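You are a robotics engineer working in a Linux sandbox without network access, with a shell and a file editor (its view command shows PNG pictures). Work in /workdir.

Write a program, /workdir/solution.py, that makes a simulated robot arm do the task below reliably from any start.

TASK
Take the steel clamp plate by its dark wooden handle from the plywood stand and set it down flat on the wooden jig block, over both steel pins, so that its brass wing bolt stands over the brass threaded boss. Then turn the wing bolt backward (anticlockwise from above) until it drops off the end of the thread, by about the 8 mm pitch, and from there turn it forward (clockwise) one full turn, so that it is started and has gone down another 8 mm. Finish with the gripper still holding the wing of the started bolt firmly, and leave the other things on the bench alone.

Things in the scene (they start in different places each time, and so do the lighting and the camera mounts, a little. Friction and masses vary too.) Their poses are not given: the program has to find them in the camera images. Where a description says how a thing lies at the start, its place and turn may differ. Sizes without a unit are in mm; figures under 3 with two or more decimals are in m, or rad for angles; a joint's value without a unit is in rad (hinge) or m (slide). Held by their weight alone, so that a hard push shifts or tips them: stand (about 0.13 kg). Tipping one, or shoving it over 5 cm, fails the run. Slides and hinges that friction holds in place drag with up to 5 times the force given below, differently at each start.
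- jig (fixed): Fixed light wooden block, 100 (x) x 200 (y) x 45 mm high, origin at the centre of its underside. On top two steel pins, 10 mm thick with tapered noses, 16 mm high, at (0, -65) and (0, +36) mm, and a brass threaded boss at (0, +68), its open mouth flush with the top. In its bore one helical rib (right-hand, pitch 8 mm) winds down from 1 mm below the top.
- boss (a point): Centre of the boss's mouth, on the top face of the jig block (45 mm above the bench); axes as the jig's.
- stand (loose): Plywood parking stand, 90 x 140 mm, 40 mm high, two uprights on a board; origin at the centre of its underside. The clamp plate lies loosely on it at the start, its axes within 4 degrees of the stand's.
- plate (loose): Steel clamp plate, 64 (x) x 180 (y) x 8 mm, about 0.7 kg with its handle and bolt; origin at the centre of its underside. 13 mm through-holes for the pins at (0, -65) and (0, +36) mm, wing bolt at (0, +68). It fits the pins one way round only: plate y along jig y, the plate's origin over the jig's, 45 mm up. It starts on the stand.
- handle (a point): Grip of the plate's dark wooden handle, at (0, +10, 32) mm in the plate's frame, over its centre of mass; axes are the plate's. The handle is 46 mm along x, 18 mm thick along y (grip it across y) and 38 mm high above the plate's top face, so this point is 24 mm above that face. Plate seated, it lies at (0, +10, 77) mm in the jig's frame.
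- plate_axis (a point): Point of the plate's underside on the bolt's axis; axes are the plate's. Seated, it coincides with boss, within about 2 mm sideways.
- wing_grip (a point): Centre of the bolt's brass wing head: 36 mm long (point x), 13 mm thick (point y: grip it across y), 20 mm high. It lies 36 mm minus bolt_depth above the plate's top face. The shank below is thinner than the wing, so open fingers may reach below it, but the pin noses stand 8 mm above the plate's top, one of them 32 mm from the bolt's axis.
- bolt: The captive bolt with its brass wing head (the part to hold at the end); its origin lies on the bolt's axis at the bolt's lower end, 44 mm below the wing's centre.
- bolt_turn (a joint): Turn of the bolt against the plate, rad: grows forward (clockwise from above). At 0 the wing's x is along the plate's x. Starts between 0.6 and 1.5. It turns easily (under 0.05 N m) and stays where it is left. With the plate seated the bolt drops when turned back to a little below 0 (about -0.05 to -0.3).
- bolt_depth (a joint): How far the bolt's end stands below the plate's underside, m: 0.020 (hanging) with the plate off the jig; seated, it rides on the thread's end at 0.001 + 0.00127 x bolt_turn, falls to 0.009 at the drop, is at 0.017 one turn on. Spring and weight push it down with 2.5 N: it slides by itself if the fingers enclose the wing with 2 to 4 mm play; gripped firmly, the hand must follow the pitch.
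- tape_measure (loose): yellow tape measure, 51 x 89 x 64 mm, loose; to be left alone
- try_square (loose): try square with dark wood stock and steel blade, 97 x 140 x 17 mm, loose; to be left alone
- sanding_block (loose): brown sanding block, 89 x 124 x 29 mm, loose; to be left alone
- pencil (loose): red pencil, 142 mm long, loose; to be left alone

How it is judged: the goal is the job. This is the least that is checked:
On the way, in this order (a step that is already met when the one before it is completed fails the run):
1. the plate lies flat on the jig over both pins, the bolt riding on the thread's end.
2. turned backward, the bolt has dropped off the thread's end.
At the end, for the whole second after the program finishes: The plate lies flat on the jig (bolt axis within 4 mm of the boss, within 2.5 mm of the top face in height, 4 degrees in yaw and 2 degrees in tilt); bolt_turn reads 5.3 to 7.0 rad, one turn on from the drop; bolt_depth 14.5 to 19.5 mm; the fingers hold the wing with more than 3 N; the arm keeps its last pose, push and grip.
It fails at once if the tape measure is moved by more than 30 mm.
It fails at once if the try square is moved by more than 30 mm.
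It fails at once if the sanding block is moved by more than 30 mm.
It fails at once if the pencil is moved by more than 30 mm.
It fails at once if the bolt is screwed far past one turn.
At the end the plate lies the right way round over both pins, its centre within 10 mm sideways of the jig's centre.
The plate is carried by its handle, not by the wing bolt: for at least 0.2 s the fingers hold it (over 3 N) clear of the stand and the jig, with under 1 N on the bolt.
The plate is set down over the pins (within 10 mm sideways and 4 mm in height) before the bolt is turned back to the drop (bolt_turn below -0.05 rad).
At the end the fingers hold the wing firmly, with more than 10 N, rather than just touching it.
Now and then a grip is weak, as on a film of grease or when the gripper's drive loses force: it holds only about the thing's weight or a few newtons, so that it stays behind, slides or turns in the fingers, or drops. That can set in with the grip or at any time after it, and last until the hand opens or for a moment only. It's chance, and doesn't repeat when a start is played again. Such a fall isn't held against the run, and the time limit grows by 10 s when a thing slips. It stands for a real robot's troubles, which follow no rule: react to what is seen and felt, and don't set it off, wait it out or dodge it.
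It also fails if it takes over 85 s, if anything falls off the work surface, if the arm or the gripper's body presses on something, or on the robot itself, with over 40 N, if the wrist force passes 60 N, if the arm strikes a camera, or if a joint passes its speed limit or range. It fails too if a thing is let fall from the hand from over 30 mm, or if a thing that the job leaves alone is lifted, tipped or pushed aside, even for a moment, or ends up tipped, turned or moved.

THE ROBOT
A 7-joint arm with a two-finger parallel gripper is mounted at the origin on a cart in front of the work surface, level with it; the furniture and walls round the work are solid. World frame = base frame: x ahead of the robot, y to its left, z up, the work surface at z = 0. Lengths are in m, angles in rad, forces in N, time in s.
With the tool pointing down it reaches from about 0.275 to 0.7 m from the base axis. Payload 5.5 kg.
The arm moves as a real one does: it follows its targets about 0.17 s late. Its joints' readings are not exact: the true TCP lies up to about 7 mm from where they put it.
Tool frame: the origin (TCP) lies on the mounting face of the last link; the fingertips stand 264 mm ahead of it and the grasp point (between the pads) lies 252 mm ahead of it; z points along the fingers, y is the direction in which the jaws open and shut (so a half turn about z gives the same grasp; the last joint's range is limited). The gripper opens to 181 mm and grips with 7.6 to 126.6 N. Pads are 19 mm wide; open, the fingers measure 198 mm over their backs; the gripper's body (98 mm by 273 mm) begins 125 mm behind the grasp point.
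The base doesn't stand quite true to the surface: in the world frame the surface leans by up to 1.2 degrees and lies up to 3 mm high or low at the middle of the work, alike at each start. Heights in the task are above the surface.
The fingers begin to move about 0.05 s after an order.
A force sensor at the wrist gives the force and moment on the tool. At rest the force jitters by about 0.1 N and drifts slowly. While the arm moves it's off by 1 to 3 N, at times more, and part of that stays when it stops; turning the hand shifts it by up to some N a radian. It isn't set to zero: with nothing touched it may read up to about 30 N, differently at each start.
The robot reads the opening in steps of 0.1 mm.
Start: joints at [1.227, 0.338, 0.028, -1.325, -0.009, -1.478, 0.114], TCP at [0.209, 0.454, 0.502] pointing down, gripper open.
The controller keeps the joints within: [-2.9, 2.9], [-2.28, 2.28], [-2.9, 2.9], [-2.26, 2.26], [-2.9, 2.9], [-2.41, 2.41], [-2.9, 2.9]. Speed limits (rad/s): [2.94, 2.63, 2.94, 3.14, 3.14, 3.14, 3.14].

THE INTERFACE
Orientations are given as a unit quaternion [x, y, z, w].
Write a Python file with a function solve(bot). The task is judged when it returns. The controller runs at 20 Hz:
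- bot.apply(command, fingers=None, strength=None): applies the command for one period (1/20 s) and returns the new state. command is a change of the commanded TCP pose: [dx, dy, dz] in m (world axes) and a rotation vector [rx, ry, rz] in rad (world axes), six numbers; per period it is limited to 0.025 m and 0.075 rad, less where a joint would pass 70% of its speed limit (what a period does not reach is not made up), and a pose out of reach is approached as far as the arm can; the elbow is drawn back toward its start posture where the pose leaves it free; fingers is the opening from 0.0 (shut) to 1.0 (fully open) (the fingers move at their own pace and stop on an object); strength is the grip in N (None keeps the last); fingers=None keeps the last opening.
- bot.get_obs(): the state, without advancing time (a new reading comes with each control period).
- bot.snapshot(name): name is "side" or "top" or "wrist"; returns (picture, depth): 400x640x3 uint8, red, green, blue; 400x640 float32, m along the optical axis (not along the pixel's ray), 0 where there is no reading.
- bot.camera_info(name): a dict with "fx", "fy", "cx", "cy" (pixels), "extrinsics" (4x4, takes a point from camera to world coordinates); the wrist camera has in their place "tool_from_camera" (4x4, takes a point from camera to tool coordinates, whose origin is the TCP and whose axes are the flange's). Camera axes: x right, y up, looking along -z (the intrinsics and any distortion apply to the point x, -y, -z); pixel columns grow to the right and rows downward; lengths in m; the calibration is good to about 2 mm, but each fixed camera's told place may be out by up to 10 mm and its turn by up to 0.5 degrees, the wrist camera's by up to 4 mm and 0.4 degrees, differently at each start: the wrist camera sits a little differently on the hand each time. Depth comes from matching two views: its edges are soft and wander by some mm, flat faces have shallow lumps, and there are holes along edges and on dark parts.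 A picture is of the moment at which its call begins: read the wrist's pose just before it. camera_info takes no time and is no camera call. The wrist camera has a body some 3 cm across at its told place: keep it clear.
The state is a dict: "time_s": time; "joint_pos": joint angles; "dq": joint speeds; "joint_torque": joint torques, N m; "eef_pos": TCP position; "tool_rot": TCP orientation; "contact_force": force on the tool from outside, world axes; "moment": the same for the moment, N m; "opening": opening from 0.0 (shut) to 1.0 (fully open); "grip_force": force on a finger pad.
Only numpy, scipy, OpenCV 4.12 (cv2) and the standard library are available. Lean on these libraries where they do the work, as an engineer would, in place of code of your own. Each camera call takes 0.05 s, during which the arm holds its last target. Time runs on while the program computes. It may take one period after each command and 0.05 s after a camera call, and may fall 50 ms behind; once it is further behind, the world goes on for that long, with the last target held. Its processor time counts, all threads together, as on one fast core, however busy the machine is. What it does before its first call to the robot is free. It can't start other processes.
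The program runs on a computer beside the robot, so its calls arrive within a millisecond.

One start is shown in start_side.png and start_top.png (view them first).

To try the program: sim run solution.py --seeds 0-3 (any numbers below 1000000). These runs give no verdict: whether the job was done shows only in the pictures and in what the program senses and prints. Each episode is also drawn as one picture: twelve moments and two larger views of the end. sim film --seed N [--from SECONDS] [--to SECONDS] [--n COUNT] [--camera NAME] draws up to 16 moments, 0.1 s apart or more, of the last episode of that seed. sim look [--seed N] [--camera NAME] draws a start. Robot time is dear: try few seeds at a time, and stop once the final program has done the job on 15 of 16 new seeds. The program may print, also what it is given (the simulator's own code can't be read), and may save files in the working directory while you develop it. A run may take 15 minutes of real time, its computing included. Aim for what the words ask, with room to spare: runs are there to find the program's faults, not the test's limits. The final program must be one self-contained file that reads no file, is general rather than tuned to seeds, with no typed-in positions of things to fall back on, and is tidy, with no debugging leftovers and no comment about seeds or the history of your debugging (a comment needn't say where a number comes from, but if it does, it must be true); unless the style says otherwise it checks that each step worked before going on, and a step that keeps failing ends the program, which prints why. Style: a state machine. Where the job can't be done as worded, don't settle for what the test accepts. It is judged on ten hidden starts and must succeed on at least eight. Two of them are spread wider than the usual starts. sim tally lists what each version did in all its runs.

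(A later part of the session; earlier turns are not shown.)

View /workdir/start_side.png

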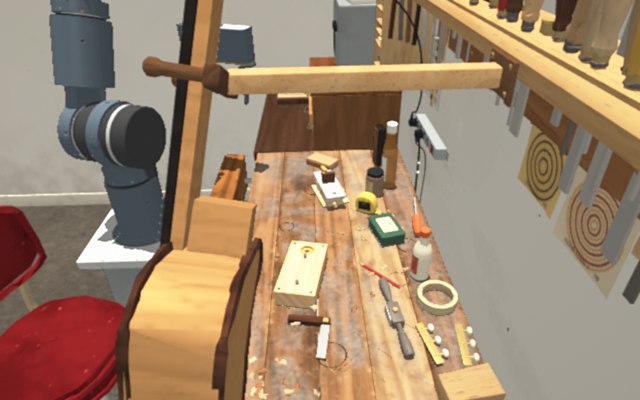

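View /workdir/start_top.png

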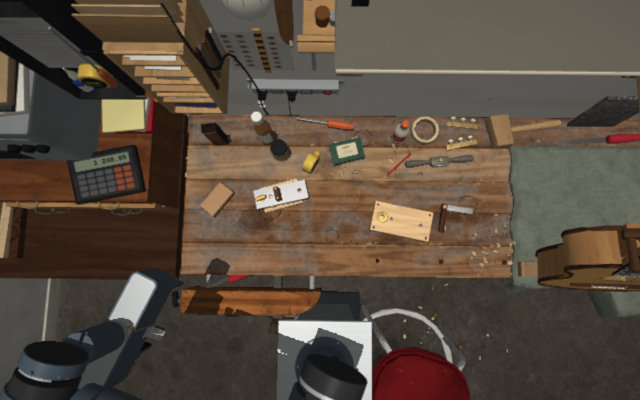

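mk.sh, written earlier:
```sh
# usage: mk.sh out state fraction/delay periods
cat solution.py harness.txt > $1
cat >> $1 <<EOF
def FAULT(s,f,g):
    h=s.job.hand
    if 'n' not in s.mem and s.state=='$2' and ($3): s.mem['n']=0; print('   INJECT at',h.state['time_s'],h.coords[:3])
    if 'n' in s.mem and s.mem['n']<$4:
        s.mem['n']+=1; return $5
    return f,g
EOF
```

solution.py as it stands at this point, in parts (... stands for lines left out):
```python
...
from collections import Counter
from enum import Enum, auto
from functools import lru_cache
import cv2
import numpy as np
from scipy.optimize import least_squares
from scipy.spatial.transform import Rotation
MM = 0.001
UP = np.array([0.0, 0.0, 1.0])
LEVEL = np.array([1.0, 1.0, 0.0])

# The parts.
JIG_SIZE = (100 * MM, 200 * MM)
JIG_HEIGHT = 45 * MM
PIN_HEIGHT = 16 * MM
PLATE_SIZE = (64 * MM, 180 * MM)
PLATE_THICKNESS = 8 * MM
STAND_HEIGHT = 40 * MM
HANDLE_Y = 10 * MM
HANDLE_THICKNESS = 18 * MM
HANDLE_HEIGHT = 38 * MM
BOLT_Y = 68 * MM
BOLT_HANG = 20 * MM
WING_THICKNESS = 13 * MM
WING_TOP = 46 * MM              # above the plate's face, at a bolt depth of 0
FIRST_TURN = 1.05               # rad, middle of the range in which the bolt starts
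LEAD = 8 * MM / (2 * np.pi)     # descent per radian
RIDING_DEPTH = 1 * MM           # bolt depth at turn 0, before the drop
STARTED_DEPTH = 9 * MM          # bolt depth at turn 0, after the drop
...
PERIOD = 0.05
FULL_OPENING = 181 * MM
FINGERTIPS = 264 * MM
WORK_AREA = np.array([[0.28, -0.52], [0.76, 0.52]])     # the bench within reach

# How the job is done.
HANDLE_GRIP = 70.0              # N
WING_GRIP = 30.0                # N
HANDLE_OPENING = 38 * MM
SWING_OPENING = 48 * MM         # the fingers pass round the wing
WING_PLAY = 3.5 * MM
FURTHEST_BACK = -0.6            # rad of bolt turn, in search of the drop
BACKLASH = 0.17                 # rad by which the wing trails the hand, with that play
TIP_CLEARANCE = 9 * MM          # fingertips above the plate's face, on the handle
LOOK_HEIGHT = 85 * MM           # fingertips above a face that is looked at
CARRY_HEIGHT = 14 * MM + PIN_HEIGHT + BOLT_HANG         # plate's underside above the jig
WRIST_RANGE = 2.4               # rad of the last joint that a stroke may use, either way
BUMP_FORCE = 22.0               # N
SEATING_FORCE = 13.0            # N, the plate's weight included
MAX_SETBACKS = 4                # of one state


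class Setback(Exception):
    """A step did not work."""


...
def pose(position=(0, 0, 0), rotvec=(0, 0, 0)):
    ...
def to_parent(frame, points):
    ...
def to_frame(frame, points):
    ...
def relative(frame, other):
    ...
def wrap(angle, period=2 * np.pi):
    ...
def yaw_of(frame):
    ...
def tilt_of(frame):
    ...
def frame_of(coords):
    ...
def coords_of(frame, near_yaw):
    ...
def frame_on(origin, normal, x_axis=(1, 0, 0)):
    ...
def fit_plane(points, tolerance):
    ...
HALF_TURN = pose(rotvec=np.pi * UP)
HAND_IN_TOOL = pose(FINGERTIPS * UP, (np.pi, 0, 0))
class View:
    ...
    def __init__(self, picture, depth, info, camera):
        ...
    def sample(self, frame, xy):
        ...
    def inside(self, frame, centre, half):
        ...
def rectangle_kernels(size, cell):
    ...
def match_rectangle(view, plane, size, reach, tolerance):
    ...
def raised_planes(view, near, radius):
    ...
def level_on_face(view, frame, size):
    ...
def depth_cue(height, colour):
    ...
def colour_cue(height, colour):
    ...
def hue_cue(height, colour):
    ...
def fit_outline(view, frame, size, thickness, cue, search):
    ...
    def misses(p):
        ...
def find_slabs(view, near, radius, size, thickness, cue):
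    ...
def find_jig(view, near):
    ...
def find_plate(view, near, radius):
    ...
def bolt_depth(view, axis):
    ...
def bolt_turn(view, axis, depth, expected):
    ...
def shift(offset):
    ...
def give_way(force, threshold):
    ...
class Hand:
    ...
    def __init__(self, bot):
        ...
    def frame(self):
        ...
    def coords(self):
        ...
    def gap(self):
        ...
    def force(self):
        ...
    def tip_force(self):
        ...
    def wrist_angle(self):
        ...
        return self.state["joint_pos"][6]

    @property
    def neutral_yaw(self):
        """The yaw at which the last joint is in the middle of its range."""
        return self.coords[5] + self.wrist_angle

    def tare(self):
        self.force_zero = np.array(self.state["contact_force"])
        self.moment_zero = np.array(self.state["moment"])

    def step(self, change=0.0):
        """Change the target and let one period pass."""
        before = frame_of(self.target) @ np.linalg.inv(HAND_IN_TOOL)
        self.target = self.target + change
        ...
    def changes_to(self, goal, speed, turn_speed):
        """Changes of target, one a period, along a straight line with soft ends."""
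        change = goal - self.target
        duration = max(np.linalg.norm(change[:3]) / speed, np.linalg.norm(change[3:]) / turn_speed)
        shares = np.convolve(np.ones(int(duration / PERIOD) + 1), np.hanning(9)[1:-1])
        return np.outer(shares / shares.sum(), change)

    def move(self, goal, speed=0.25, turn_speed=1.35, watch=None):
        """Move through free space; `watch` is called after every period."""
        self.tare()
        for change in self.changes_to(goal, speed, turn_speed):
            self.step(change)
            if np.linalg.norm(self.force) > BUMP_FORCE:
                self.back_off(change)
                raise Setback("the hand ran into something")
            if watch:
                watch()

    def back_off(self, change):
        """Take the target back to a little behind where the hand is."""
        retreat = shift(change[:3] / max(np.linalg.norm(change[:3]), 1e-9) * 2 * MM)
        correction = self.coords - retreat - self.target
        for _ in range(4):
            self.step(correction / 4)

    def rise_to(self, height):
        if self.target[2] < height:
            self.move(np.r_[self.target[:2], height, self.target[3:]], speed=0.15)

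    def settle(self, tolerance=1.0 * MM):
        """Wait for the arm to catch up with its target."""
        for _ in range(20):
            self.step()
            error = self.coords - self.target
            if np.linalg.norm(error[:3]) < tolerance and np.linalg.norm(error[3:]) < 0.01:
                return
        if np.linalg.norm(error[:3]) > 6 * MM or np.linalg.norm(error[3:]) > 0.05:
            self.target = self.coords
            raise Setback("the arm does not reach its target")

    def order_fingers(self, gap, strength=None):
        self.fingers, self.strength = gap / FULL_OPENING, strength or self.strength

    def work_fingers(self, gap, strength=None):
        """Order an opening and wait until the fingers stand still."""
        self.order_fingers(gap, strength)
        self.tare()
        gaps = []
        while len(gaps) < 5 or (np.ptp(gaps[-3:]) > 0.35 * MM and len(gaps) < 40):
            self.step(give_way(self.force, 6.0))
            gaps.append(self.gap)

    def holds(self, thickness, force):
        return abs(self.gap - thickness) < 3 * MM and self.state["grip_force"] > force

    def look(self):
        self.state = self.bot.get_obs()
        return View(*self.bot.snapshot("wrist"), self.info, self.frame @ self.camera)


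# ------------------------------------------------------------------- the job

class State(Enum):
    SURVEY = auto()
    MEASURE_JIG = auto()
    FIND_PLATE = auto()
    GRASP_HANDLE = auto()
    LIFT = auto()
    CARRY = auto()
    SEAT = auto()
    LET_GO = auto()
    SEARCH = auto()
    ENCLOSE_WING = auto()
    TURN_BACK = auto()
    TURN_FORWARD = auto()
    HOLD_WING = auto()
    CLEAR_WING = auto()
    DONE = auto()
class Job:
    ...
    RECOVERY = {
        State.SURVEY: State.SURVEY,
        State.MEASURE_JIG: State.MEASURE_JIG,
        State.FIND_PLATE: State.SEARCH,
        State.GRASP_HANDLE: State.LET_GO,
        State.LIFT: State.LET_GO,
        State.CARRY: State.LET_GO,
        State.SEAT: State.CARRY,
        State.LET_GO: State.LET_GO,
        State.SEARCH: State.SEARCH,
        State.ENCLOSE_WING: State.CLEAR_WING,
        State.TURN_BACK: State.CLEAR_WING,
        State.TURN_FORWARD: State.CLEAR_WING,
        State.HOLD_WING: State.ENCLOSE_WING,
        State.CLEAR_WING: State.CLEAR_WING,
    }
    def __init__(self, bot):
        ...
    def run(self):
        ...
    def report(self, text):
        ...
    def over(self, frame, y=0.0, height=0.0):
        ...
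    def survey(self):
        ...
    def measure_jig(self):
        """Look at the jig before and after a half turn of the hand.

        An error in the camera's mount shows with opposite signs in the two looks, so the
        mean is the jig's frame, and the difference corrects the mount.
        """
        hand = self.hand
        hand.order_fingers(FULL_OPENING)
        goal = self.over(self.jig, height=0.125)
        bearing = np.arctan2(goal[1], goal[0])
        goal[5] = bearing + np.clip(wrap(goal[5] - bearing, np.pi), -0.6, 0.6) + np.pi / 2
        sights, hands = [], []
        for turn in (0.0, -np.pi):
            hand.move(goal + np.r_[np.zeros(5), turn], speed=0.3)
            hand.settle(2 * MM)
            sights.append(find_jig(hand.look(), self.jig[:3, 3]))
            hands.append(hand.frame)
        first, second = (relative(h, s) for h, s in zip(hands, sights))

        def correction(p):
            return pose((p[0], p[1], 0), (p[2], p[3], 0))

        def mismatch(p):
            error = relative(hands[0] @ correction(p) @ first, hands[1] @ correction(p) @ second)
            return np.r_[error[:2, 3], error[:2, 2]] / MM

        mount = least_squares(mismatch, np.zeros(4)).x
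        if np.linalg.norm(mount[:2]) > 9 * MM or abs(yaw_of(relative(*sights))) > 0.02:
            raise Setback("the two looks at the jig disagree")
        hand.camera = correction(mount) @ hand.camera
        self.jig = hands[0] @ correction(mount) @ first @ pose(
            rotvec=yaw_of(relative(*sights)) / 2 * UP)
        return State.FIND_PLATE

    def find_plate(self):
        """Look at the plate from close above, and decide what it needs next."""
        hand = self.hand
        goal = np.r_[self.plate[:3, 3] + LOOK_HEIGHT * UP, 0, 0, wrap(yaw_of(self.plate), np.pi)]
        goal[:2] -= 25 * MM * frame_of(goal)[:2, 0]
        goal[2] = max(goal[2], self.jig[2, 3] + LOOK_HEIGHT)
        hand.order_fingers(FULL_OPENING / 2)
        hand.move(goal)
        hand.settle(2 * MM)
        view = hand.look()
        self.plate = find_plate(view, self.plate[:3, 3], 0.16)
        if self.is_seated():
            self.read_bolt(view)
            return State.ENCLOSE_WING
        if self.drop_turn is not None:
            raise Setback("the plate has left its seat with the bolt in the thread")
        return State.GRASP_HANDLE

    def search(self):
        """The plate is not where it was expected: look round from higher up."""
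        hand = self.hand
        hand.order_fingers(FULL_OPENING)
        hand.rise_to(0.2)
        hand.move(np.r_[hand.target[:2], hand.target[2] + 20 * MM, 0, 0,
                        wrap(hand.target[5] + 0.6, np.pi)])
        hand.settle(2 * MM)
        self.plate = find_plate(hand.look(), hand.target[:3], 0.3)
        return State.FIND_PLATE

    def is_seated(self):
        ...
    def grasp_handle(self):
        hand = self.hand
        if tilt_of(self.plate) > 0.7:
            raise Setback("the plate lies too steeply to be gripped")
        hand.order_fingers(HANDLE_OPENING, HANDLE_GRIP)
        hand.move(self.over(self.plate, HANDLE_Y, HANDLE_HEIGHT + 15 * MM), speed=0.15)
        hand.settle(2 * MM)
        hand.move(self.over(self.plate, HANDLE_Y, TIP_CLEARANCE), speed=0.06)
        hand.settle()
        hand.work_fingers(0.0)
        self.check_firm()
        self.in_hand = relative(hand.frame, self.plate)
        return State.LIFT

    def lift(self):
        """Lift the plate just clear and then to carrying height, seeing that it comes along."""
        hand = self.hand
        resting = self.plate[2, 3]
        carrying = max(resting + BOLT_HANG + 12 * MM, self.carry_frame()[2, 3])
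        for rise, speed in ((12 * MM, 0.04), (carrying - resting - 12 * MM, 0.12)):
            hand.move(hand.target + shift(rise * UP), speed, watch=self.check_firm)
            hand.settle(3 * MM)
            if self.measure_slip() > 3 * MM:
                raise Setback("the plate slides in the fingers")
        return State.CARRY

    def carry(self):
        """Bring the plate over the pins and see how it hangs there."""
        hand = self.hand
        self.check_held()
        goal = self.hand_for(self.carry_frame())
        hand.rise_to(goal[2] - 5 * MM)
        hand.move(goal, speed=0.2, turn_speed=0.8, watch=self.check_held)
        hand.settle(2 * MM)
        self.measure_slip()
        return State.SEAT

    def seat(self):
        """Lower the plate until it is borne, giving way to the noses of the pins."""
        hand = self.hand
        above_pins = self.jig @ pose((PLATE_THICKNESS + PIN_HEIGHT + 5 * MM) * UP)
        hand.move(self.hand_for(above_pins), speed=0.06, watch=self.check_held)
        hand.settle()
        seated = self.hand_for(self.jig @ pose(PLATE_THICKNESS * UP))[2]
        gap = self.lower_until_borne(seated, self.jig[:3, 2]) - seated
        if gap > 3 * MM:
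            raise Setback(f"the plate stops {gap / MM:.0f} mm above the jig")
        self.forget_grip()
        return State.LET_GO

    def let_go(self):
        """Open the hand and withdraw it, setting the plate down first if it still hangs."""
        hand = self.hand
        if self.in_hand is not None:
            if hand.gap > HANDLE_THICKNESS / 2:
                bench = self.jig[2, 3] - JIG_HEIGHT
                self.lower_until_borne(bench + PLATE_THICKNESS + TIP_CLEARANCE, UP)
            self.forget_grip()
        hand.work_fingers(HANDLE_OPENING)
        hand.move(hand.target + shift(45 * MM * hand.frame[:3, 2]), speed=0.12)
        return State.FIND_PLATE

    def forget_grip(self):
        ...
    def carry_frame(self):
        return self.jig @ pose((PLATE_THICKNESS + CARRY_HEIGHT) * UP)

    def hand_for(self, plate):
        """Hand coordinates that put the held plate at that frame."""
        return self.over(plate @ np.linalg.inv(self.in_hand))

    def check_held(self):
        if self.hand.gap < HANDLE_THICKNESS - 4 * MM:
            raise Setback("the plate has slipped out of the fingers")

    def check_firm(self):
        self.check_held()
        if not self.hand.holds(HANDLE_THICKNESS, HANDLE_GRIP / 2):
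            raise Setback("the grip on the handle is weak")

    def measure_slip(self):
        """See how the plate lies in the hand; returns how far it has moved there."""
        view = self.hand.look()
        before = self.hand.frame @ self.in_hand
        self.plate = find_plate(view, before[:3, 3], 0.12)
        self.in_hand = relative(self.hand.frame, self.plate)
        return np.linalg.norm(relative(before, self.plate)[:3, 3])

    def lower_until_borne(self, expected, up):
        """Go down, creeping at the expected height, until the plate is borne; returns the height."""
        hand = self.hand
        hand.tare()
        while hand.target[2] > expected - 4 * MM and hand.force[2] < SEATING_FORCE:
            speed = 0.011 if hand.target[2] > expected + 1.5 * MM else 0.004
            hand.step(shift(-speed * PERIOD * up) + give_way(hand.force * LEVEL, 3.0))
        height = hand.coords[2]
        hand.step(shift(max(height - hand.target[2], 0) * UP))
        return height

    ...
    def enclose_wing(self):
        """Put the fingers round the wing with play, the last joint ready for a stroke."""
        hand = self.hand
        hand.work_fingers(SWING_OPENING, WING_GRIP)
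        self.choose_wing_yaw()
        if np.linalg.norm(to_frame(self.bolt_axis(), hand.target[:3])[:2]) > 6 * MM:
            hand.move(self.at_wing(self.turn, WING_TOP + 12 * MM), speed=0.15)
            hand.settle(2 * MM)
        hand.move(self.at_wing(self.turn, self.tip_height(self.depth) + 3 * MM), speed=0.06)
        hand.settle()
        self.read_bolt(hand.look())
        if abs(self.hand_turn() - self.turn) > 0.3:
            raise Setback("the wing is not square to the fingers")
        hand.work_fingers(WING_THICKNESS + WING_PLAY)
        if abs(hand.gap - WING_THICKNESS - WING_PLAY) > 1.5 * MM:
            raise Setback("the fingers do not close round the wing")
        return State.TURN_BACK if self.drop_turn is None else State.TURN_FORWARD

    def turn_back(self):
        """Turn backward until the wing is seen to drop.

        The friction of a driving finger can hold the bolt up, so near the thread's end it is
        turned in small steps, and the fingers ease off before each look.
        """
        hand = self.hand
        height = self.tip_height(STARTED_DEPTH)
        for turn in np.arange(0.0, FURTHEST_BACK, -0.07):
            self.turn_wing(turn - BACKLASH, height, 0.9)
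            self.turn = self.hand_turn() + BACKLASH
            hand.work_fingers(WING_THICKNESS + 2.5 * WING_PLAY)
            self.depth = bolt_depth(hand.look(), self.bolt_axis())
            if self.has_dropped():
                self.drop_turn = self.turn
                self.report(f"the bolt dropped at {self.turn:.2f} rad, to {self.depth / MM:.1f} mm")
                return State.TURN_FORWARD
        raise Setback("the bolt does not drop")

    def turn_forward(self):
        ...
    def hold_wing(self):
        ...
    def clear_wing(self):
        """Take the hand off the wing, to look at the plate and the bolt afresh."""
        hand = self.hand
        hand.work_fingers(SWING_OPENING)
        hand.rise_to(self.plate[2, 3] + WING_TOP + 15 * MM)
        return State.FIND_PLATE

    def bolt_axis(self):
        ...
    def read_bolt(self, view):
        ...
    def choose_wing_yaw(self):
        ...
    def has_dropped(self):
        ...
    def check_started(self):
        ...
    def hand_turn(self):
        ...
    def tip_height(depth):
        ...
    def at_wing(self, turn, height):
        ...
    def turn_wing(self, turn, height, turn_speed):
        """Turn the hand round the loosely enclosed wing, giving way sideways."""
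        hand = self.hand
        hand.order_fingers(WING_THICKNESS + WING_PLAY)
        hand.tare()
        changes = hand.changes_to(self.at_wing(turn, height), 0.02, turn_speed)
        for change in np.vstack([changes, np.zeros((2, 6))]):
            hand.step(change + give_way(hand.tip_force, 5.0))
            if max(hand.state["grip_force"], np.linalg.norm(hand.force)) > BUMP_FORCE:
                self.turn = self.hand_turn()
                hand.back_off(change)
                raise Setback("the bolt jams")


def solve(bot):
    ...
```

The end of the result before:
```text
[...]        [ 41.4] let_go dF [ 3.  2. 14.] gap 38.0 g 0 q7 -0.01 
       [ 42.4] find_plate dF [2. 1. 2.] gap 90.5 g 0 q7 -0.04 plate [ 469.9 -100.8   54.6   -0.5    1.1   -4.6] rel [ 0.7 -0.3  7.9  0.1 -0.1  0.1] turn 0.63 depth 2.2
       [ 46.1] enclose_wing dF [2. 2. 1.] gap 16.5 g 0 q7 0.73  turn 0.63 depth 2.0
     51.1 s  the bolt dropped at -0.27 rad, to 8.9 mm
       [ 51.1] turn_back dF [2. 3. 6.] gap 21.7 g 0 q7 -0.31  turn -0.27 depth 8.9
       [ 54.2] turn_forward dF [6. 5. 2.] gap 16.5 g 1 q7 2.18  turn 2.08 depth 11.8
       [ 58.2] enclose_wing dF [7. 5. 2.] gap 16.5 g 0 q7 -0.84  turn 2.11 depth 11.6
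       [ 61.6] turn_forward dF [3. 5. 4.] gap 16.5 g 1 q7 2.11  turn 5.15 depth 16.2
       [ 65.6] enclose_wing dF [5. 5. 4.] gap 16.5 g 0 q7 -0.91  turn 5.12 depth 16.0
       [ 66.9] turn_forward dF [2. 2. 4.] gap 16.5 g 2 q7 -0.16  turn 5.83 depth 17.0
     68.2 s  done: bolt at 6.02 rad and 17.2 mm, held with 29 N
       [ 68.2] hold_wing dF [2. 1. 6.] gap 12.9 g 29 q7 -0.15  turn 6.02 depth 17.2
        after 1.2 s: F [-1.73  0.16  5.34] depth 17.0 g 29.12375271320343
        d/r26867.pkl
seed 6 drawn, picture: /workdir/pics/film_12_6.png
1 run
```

```bash
cd /workdir; python3 - <<'E'
s=open('solution.py').read()
def rep(a,b):
    global s
    assert s.count(a)==1,(s.count(a),a)
    s=s.replace(a,b)
def between(a,b,new):
    global s
    i=s.index(a); j=s.index(b,i); s=s[:i]+new+s[j:]
rep('''BUMP_FORCE = 22.0               # N
SEATING_FORCE = 13.0            # N, the plate's weight included
''','''BUMP_FORCE = 24.0               # N
SEATING_FORCE = 6.0             # N, beyond the plate's weight
''')
rep('''STAND_HEIGHT =''','''PLATE_WEIGHT = 7.0              # N
STAND_HEIGHT =''')
rep('''    def tare(self):
        self.force_zero = np.array(self.state["contact_force"])
''','''    def tare(self, weight=0.0):
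        """Zero the force sensor. The hand must touch nothing but a load of that weight."""
        self.force_zero = self.state["contact_force"] + weight * UP
''')
between("    def move(self, goal","    def rise_to(",'''    def move(self, goal, speed=0.25, turn_speed=1.35, watch=None):
        """Move along a line, stopping at a bump; `watch` is called after every period."""
        offset = goal[:3] - self.target[:3]
        heading = offset / max(np.linalg.norm(offset), 1e-9)
        for change in self.changes_to(goal, speed, turn_speed):
            self.step(change)
            resistance = self.force - max(self.force @ heading, 0) * heading
            if np.linalg.norm(resistance) > BUMP_FORCE:
                self.back_off()
                raise Setback("the hand ran into something")
            if watch:
                watch()

    def travel(self, goal, speed=0.25, tolerance=2 * MM):
        """Take the empty hand to a free place, and zero the force sensor there."""
        self.move(goal, speed)
        self.settle(tolerance)
        self.tare()

    def back_off(self):
        """Take the target back to where the hand is, and a little the way it is pushed."""
        retreat = shift(np.clip(self.force / BUMP_FORCE, -1, 1) * MM)
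        correction = self.coords + retreat - self.target
        limits = np.r_[[20 * MM] * 3, [0.04] * 3]
        count = int(np.max(np.abs(correction) / limits)) + 1
        for _ in range(count):
            self.step(correction / count)

''')
between("    def work_fingers(","    def holds(",'''    def work_fingers(self, gap, strength=None):
        """Order an opening and wait until the fingers stand still."""
        self.order_fingers(gap, strength)
        gaps = []
        while len(gaps) < 5 or (np.ptp(gaps[-3:]) > 0.35 * MM and len(gaps) < 40):
            self.step()
            gaps.append(self.gap)

    def grip(self, strength):
        """Close on a thing, with no tracking error left that the arm would push it with."""
        self.step(shift(self.coords[:3] - self.target[:3]))
        self.work_fingers(0.0, strength)

''')
rep('''            hand.move(goal + np.r_[np.zeros(5), turn], speed=0.3)
            hand.settle(2 * MM)
''','''            hand.travel(goal + np.r_[np.zeros(5), turn], speed=0.3)
''')
rep('''        hand.move(goal)
        hand.settle(2 * MM)
''','''        hand.travel(goal)
''')
rep('''        hand.order_fingers(FULL_OPENING)
        hand.rise_to(0.2)
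        hand.move(np.r_[hand.target[:2], hand.target[2] + 20 * MM, 0, 0,
                        wrap(hand.target[5] + 0.6, np.pi)])
        hand.settle(2 * MM)
''','''        hand.rise_to(0.2)
        hand.order_fingers(FULL_OPENING)
        hand.travel(np.r_[hand.target[:3], 0, 0, wrap(hand.target[5] + 0.8, np.pi)])
''')
rep('''        hand.order_fingers(HANDLE_OPENING, HANDLE_GRIP)
        hand.move(self.over(self.plate, HANDLE_Y, HANDLE_HEIGHT + 15 * MM), speed=0.15)
        hand.settle(2 * MM)
        hand.move(self.over(self.plate, HANDLE_Y, TIP_CLEARANCE), speed=0.06)
        hand.settle()
        hand.work_fingers(0.0)
''','''        hand.order_fingers(HANDLE_OPENING)
        hand.travel(self.over(self.plate, HANDLE_Y, HANDLE_HEIGHT + 15 * MM), speed=0.15)
        hand.move(self.over(self.plate, HANDLE_Y, TIP_CLEARANCE), speed=0.06)
        hand.settle()
        hand.grip(HANDLE_GRIP)
''')
rep('''        carrying = max(resting + BOLT_HANG + 12 * MM, self.carry_frame()[2, 3])
''','''        droop = np.sin(tilt_of(self.plate)) * PLATE_SIZE[1] / 2
        carrying = max(resting + BOLT_HANG + 12 * MM, self.carry_frame()[2, 3] + droop)
''')
rep('''        hand.settle(2 * MM)
        self.measure_slip()
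''','''        hand.settle(2 * MM)
        self.measure_slip()
        hand.tare(PLATE_WEIGHT)
''')
rep('''        if gap > 3 * MM:
''','''        self.check_held()
        if gap > 3 * MM:
''')
rep('''            if hand.gap > HANDLE_THICKNESS / 2:
                bench = self.jig[2, 3] - JIG_HEIGHT
                self.lower_until_borne(bench + PLATE_THICKNESS + TIP_CLEARANCE, UP)
''','''            on_bench = self.jig[2, 3] - JIG_HEIGHT + PLATE_THICKNESS + TIP_CLEARANCE
            self.lower_until_borne(on_bench, UP)
''')
rep('''    def check_held(self):
        if self.hand.gap < HANDLE_THICKNESS - 4 * MM:
''','''    def is_held(self):
        return self.hand.gap > HANDLE_THICKNESS - 3 * MM

    def check_held(self):
        if not self.is_held():
''')
rep('''        self.in_hand = relative(self.hand.frame, self.plate)
        return np''','''        self.in_hand = relative(self.hand.frame, self.plate)
        if to_frame(self.plate, self.hand.frame[:3, 3])[2] > HANDLE_HEIGHT:
            self.in_hand = None
            raise Setback("the plate has dropped below the fingers")
        return np''')
rep('''        hand.tare()
        while hand.target[2] > expected - 4 * MM and hand.force[2] < SEATING_FORCE:
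''','''        while (self.is_held() and hand.force[2] < SEATING_FORCE
               and hand.target[2] > expected - 4 * MM):
''')
rep('''        hand.work_fingers(SWING_OPENING, WING_GRIP)
''','''        hand.work_fingers(SWING_OPENING, WING_GRIP)
        hand.tare()
''')
rep('''            hand.move(self.at_wing(self.turn, WING_TOP + 12 * MM), speed=0.15)
            hand.settle(2 * MM)
        hand.move(self.at_wing(self.turn, self.tip_height(self.depth) + 3 * MM), speed=0.06)
        hand.settle()
''','''            hand.travel(self.at_wing(self.turn, WING_TOP + 12 * MM), speed=0.15)
        hand.travel(self.at_wing(self.turn, self.tip_height(self.depth) + 3 * MM), 0.06, 1 * MM)
''')
rep('''        hand.work_fingers(WING_THICKNESS + WING_PLAY)
        if abs(hand.gap - WING_THICKNESS - WING_PLAY) > 1.5 * MM:''','''        hand.work_fingers(DRIVING_OPENING)
        if abs(hand.gap - DRIVING_OPENING) > 1.5 * MM:''')
rep('''            hand.work_fingers(WING_THICKNESS + 2.5 * WING_PLAY)
''','''            hand.work_fingers(EASED_OPENING)
            hand.tare()
''')
rep('''WING_PLAY = 3.5 * MM
''','''DRIVING_OPENING = WING_THICKNESS + 3.5 * MM             # the bolt can slide as it is turned
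EASED_OPENING = WING_THICKNESS + 9 * MM                 # the fingers are off the wing
''')
rep("by which the wing trails the hand, with that play","by which the wing trails the driving fingers")
rep('''        hand.settle()
        hand.step(shift(hand.coords[:3] - hand.target[:3]))     # no error left to push with
        hand.work_fingers(0.0, WING_GRIP)
''','''        hand.work_fingers(EASED_OPENING)
        hand.settle()
        hand.tare()
        hand.grip(WING_GRIP)
''')
rep('''        hand.order_fingers(WING_THICKNESS + WING_PLAY)
        hand.tare()
''','''        hand.order_fingers(DRIVING_OPENING)
''')
rep('''            if max(hand.state["grip_force"], np.linalg.norm(hand.force)) > BUMP_FORCE:
                self.turn = self.hand_turn()
                hand.back_off(change)
                raise Setback("the bolt jams")
''','''            jammed = max(hand.state["grip_force"], np.linalg.norm(hand.force)) > BUMP_FORCE
            if jammed or hand.gap > EASED_OPENING + 2 * MM:
                self.turn = self.hand_turn()
                hand.back_off()
                raise Setback("the bolt jams" if jammed else "the wing forces the fingers apart")
''')
rep('''        hand.work_fingers(SWING_OPENING)
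        hand.rise_to''','''        hand.work_fingers(SWING_OPENING)
        hand.tare()
        hand.rise_to''')
open('solution.py','w').write(s)
E
grep -n WING_PLAY solution.py; rm d/r*
bash mk.sh fc.py carry "h.coords[1] < s.job.plate[1,3]*0.8+s.job.jig[1,3]*0.2" 5 "0.125,g"
bash mk.sh fa.py carry "h.coords[1] < s.job.plate[1,3]*0.6+s.job.jig[1,3]*0.4" 5 "0.125,g"
bash mk.sh fb.py lift "h.coords[2] > 0.085" 5 "0.125,g"
bash mk.sh fd.py seat "h.coords[2] < 0.1" 5 "0.125,g"
sim run fc.py --seeds 8 >o1 & sim run fa.py --seeds 9 >o2 & sim run fb.py --seeds 10 >o3 & sim run fd.py --seeds 11 >o4; wait; cat o1 o2 o3 o4
```

```text
seed 8: ran (60.33 s, 2.42 s of it while the program computed)
  peaks (forces smoothed over 0.04 s; joint_speed as a share of its limit): {'wrist_N': 15.58, 'joint_speed': 0.45}
  printed:
       [  0.0] survey dF [0 0 0] gap 181.0 g 0 q7 0.11 
       [  6.8] measure_jig dF [4. 7. 1.] gap 181.0 g 0 q7 1.35 jig [ 531.6 -139.2   41.3   -0.5    1.2   -7.2] mount [-0.1 -1.4  0.   0.1 -0.1  0. ]
       [  9.4] find_plate dF [5. 3. 2.] gap 90.5 g 0 q7 0.51 plate [414.  281.2  43.3  -0.6   0.9  15.3] rel [-169.2  402.4    3.1   -0.1   -0.2   22.5]
       [ 12.0] grasp_handle dF [3. 2. 6.] gap 17.7 g 70 q7 0.47 inhand [ 0.6 -9.4 -9.7  0.   0.  -0. ]
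       [ 13.6] lift dF [ 3.  4. 15.] gap 17.7 g 70 q7 0.46 inhand [ -0.4 -10.   -9.4   0.    0.1  -0. ]
       INJECT at 14.6333 [0.44 0.2  0.11]
       [ 15.0] carry dF [2. 2. 8.] gap 9.1 g 0 q7 0.23 inhand [ -0.4 -10.   -9.4   0.    0.1  -0. ]
     15.0 s  CARRY: the plate has slipped out of the fingers
       [ 16.3] let_go dF [1. 2. 2.] gap 38.0 g 0 q7 0.20 
       [ 17.2] find_plate dF [1. 1. 1.] gap 90.5 g 0 q7 0.21 plate [450.8 134.4   7.9   2.    1.6   7.9] rel [-113.7  261.7  -32.8    2.4    0.8   15.1]
       [ 20.1] grasp_handle dF [2. 1. 1.] gap 17.7 g 70 q7 0.19 inhand [ -0.3 -10.6  -9.6  -0.    0.1  -0. ]
       [ 22.1] lift dF [ 4.  3. 13.] gap 17.7 g 70 q7 0.21 inhand [ -1.2 -10.2  -8.9   0.   -0.   -0.1]
       [ 24.1] carry dF [1. 3. 2.] gap 17.7 g 70 q7 -0.03 inhand [-1.3 -9.9 -8.9  0.  -0.  -0.2]
       [ 27.5] seat dF [ 3.  4. 22.] gap 17.7 g 70 q7 -0.01 
       [ 28.6] let_go dF [ 6.  6. 16.] gap 38.0 g 0 q7 0.00 
       [ 29.7] find_plate dF [2. 1. 2.] gap 90.5 g 0 q7 -0.04 plate [ 532.7 -139.6   49.6   -0.4    1.    -7.2] rel [ 0.9 -0.3  8.2  0.1 -0.2  0. ] turn 0.85 depth 2.7
       [ 33.4] enclose_wing dF [2. 3. 1.] gap 16.5 g 0 q7 0.93  turn 0.91 depth 1.9
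     39.5 s  the bolt dropped at -0.34 rad, to 8.4 mm
       [ 39.5] turn_back dF [5. 5. 7.] gap 21.9 g 0 q7 -0.38  turn -0.34 depth 8.4
       [ 42.6] turn_forward dF [7. 4. 3.] gap 16.5 g 1 q7 2.19  turn 2.08 depth 11.5
       [ 47.0] enclose_wing dF [5. 3. 2.] gap 16.5 g 0 q7 -0.84  turn 2.13 depth 11.2
       [ 50.5] turn_forward dF [5. 6. 4.] gap 16.5 g 2 q7 2.11  turn 5.15 depth 15.9
       [ 54.9] enclose_wing dF [5. 4. 4.] gap 16.5 g 0 q7 -0.92  turn 5.13 depth 15.5
       [ 56.1] turn_forward dF [2. 4. 4.] gap 16.5 g 1 q7 -0.23  turn 5.77 depth 16.2
     57.7 s  done: bolt at 5.94 rad and 16.2 mm, held with 29 N
       [ 57.7] hold_wing dF [2. 2. 6.] gap 13.1 g 29 q7 -0.23  turn 5.94 depth 16.2
        after 1.2 s: F [ 0.22 -0.14 11.46] depth 16.8 g 28.743075728416443
        d/r20685.pkl
seed 8 drawn, picture: /workdir/pics/film_13_8.png
1 run
seed 9: ran (59.3 s, 3.0 s of it while the program computed)
  peaks (forces smoothed over 0.04 s; joint_speed as a share of its limit): {'wrist_N': 9.14, 'joint_speed': 0.41}
  printed:
       [  0.0] survey dF [0 0 0] gap 181.0 g 0 q7 0.11 
       [  7.2] measure_jig dF [4. 3. 2.] gap 181.0 g 0 q7 1.11 jig [ 529.1 -141.3   42.5   -0.5    1.1   11.4] mount [-1.5  1.3  0.   0.   0.3  0. ]
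       [  9.2] find_plate dF [2. 2. 1.] gap 90.5 g 0 q7 0.57 plate [468.2 100.8  44.9  -0.6   1.1 -11.6] rel [-11.8 249.4   3.2  -0.2   0.  -23.1]
       [ 11.9] grasp_handle dF [1. 2. 2.] gap 17.7 g 70 q7 0.53 inhand [-0.5 -9.8 -9.7  0.   0.1  0. ]
       [ 13.5] lift dF [2. 3. 7.] gap 17.7 g 70 q7 0.53 inhand [ -0.3 -10.2  -9.4   0.    0.1   0. ]
       INJECT at 14.65 [ 0.5  -0.    0.11]
       [ 15.1] carry dF [2. 2. 7.] gap 9.1 g 0 q7 -0.15 inhand [ -0.3 -10.2  -9.4   0.    0.1   0. ]
     15.1 s  CARRY: the plate has slipped out of the fingers
       [ 16.3] let_go dF [1. 3. 1.] gap 38.0 g 0 q7 -0.26 
       [ 17.1] find_plate dF [2. 1. 2.] gap 90.5 g 0 q7 -0.23 plate [499.2 -26.5  44.3 -19.7  -2.8   1.9] rel [ -6.6 118.5   2.2 -19.7   0.   -9.8]
       [ 20.4] grasp_handle dF [1. 5. 2.] gap 17.7 g 70 q7 0.53 inhand [-0.2 -8.2 -9.5  0.1  0.   0.1]
       [ 22.3] lift dF [2. 5. 9.] gap 17.7 g 70 q7 0.46 inhand [ -0.  -10.2  -9.4  -0.1  -0.   -0. ]
       [ 23.9] carry dF [1. 3. 3.] gap 17.7 g 70 q7 -0.33 inhand [ -0.2 -10.   -9.4  -0.1  -0.1   0.1]
       [ 27.7] seat dF [ 2.  2. 16.] gap 17.7 g 70 q7 -0.33 
       [ 28.8] let_go dF [ 3.  3. 11.] gap 38.0 g 0 q7 -0.32 
       [ 29.9] find_plate dF [2. 1. 3.] gap 90.5 g 0 q7 -0.38 plate [ 529.9 -141.6   50.5   -0.4    1.1   11.5] rel [ 0.6 -0.4  8.   0.  -0.   0. ] turn 0.61 depth 1.7
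       [ 33.4] enclose_wing dF [2. 1. 1.] gap 16.5 g 0 q7 0.36  turn 0.59 depth 1.8
     38.4 s  the bolt dropped at -0.27 rad, to 8.6 mm
       [ 38.4] turn_back dF [3. 3. 8.] gap 21.9 g 0 q7 -0.65  turn -0.27 depth 8.6
       [ 41.7] turn_forward dF [5. 4. 3.] gap 16.5 g 1 q7 2.17  turn 2.43 depth 12.2
       [ 46.2] enclose_wing dF [6. 3. 2.] gap 16.5 g 0 q7 -0.85  turn 2.39 depth 12.0
       [ 49.7] turn_forward dF [5. 4. 5.] gap 16.5 g 2 q7 2.11  turn 5.50 depth 16.3
       [ 54.1] enclose_wing dF [5. 3. 5.] gap 16.5 g 0 q7 -0.91  turn 5.48 depth 16.1
       [ 55.1] turn_forward dF [2. 1. 5.] gap 16.5 g 2 q7 -0.48  turn 5.84 depth 16.8
     56.7 s  done: bolt at 6.01 rad and 16.5 mm, held with 29 N
       [ 56.7] hold_wing dF [1. 2. 6.] gap 13.1 g 29 q7 -0.49  turn 6.01 depth 16.5
        after 1.2 s: F [-0.86  0.4   5.88] depth 16.6 g 28.634812831878662
        d/r9361.pkl
seed 9 drawn, picture: /workdir/pics/film_15_9.png
1 run
seed 10: ran (58.37 s, 2.52 s of it while the program computed)
  peaks (forces smoothed over 0.04 s; joint_speed as a share of its limit): {'wrist_N': 12.1, 'joint_speed': 0.43}
  printed:
       [  0.0] survey dF [0 0 0] gap 181.0 g 0 q7 0.11 
       [  7.0] measure_jig dF [3. 2. 2.] gap 181.0 g 0 q7 1.51 jig [ 537.2 -142.4   40.9   -0.5    1.1  -13.7] mount [ 0.7 -3.3  0.  -0.2 -0.   0. ]
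       [  9.1] find_plate dF [3. 3. 1.] gap 90.5 g 0 q7 0.47 plate [443.6  67.4  44.2  -0.6   1.   -6.2] rel [-140.8  181.6    3.1   -0.1   -0.1    7.5]
       [ 11.6] grasp_handle dF [1. 1. 7.] gap 17.7 g 70 q7 0.39 inhand [ 0.2 -9.7 -9.8  0.   0.   0. ]
       INJECT at 13.0 [0.45 0.08 0.09]
       [ 13.1] lift dF [1. 1. 7.] gap 20.5 g 0 q7 0.38 inhand [-0.4 -9.8 -9.9  0.1 -0.   0.1]
     13.1 s  LIFT: the grip on the handle is weak
       [ 14.7] let_go dF [1. 1. 1.] gap 38.0 g 0 q7 0.39 
       [ 15.6] find_plate dF [2. 1. 2.] gap 90.5 g 0 q7 0.38 plate [444.6  77.7  44.1  -0.6   1.1  -6.1] rel [-142.3  191.8    3.1   -0.1   -0.1    7.6]
       [ 18.3] grasp_handle dF [1. 2. 4.] gap 17.7 g 70 q7 0.39 inhand [-0.6 -9.5 -9.7  0.   0.1 -0. ]
       [ 19.9] lift dF [1. 1. 3.] gap 17.7 g 70 q7 0.40 inhand [-0.8 -9.8 -9.8  0.1  0.1 -0.1]
       [ 21.6] carry dF [1. 2. 2.] gap 17.7 g 70 q7 0.09 inhand [-0.9 -9.9 -9.8  0.  -0.  -0.1]
       [ 25.3] seat dF [ 3.  3. 18.] gap 17.7 g 70 q7 0.11 
       [ 26.4] let_go dF [ 6.  6. 13.] gap 38.0 g 0 q7 0.12 
       [ 27.5] find_plate dF [2. 1. 3.] gap 90.5 g 0 q7 0.08 plate [ 537.9 -142.8   48.8   -0.4    1.3  -13.7] rel [ 0.6 -0.4  7.9  0.   0.2  0.1] turn 1.17 depth 2.9
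       [ 31.4] enclose_wing dF [2. 2. 1.] gap 16.5 g 0 q7 1.35  turn 1.07 depth 3.1
     37.9 s  the bolt dropped at -0.34 rad, to 8.9 mm
       [ 37.9] turn_back dF [3. 2. 6.] gap 21.9 g 0 q7 -0.26  turn -0.34 depth 8.9
       [ 40.9] turn_forward dF [3. 2. 2.] gap 16.5 g 1 q7 2.19  turn 1.97 depth 12.0
       [ 45.3] enclose_wing dF [2. 3. 2.] gap 16.5 g 0 q7 -0.84  turn 1.92 depth 11.7
       [ 48.7] turn_forward dF [3. 2. 4.] gap 16.5 g 2 q7 2.11  turn 5.03 depth 16.3
       [ 52.8] enclose_wing dF [2. 3. 3.] gap 16.5 g 0 q7 -0.90  turn 5.00 depth 15.8
       [ 54.1] turn_forward dF [2. 3. 4.] gap 16.5 g 2 q7 -0.12  turn 5.77 depth 17.0
     55.7 s  done: bolt at 5.94 rad and 16.9 mm, held with 29 N
       [ 55.7] hold_wing dF [2. 2. 5.] gap 13.0 g 29 q7 -0.11  turn 5.94 depth 16.9
        after 1.2 s: F [-0.3   0.91 10.17] depth 17.0 g 29.38551127910614
        d/r63830.pkl
seed 10 drawn, picture: /workdir/pics/film_16_10.png
1 run
seed 11: stopped at 18.02 s: the force at the wrist passed 60 N (18.02 s, 2.01 s of it while the program computed)
  peaks (forces smoothed over 0.04 s; joint_speed as a share of its limit): {'wrist_N': 60.36, 'joint_speed': 0.41}
  printed:
       [  0.0] survey dF [0 0 0] gap 181.0 g 0 q7 0.11 
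       [  7.6] measure_jig dF [2. 3. 1.] gap 181.0 g 0 q7 0.96 jig [ 515.3 -259.5   39.9   -0.4    1.1    4.1] mount [ 2.2  1.   0.   0.4 -0.1  0. ]
       [  9.9] find_plate dF [2. 2. 1.] gap 90.5 g 0 q7 0.37 plate [470.1 126.2  41.4  -0.6   1.    3.6] rel [-17.7 388.    3.1  -0.2  -0.1  -0.5]
       [ 12.5] grasp_handle dF [1. 1. 8.] gap 17.7 g 70 q7 0.33 inhand [ 0.3 -9.7 -9.8  0.   0.   0. ]
       [ 14.1] lift dF [ 2.  2. 13.] gap 17.7 g 70 q7 0.33 inhand [ -0.1 -11.1  -9.3   0.2   0.1  -0.1]
       [ 16.7] carry dF [1. 3. 2.] gap 17.7 g 70 q7 -0.41 inhand [ -0.3 -11.2  -9.4   0.1   0.1  -0.1]
       INJECT at 17.4083 [ 0.52 -0.25  0.1 ]
       [ 18.0] seat dF [ 9. 10. 69.] gap 17.3 g 70 q7 -0.41 inhand [ -0.3 -11.2  -9.4   0.1   0.1  -0.1]
seed 11 drawn, picture: /workdir/pics/film_14_11.png
1 run
```

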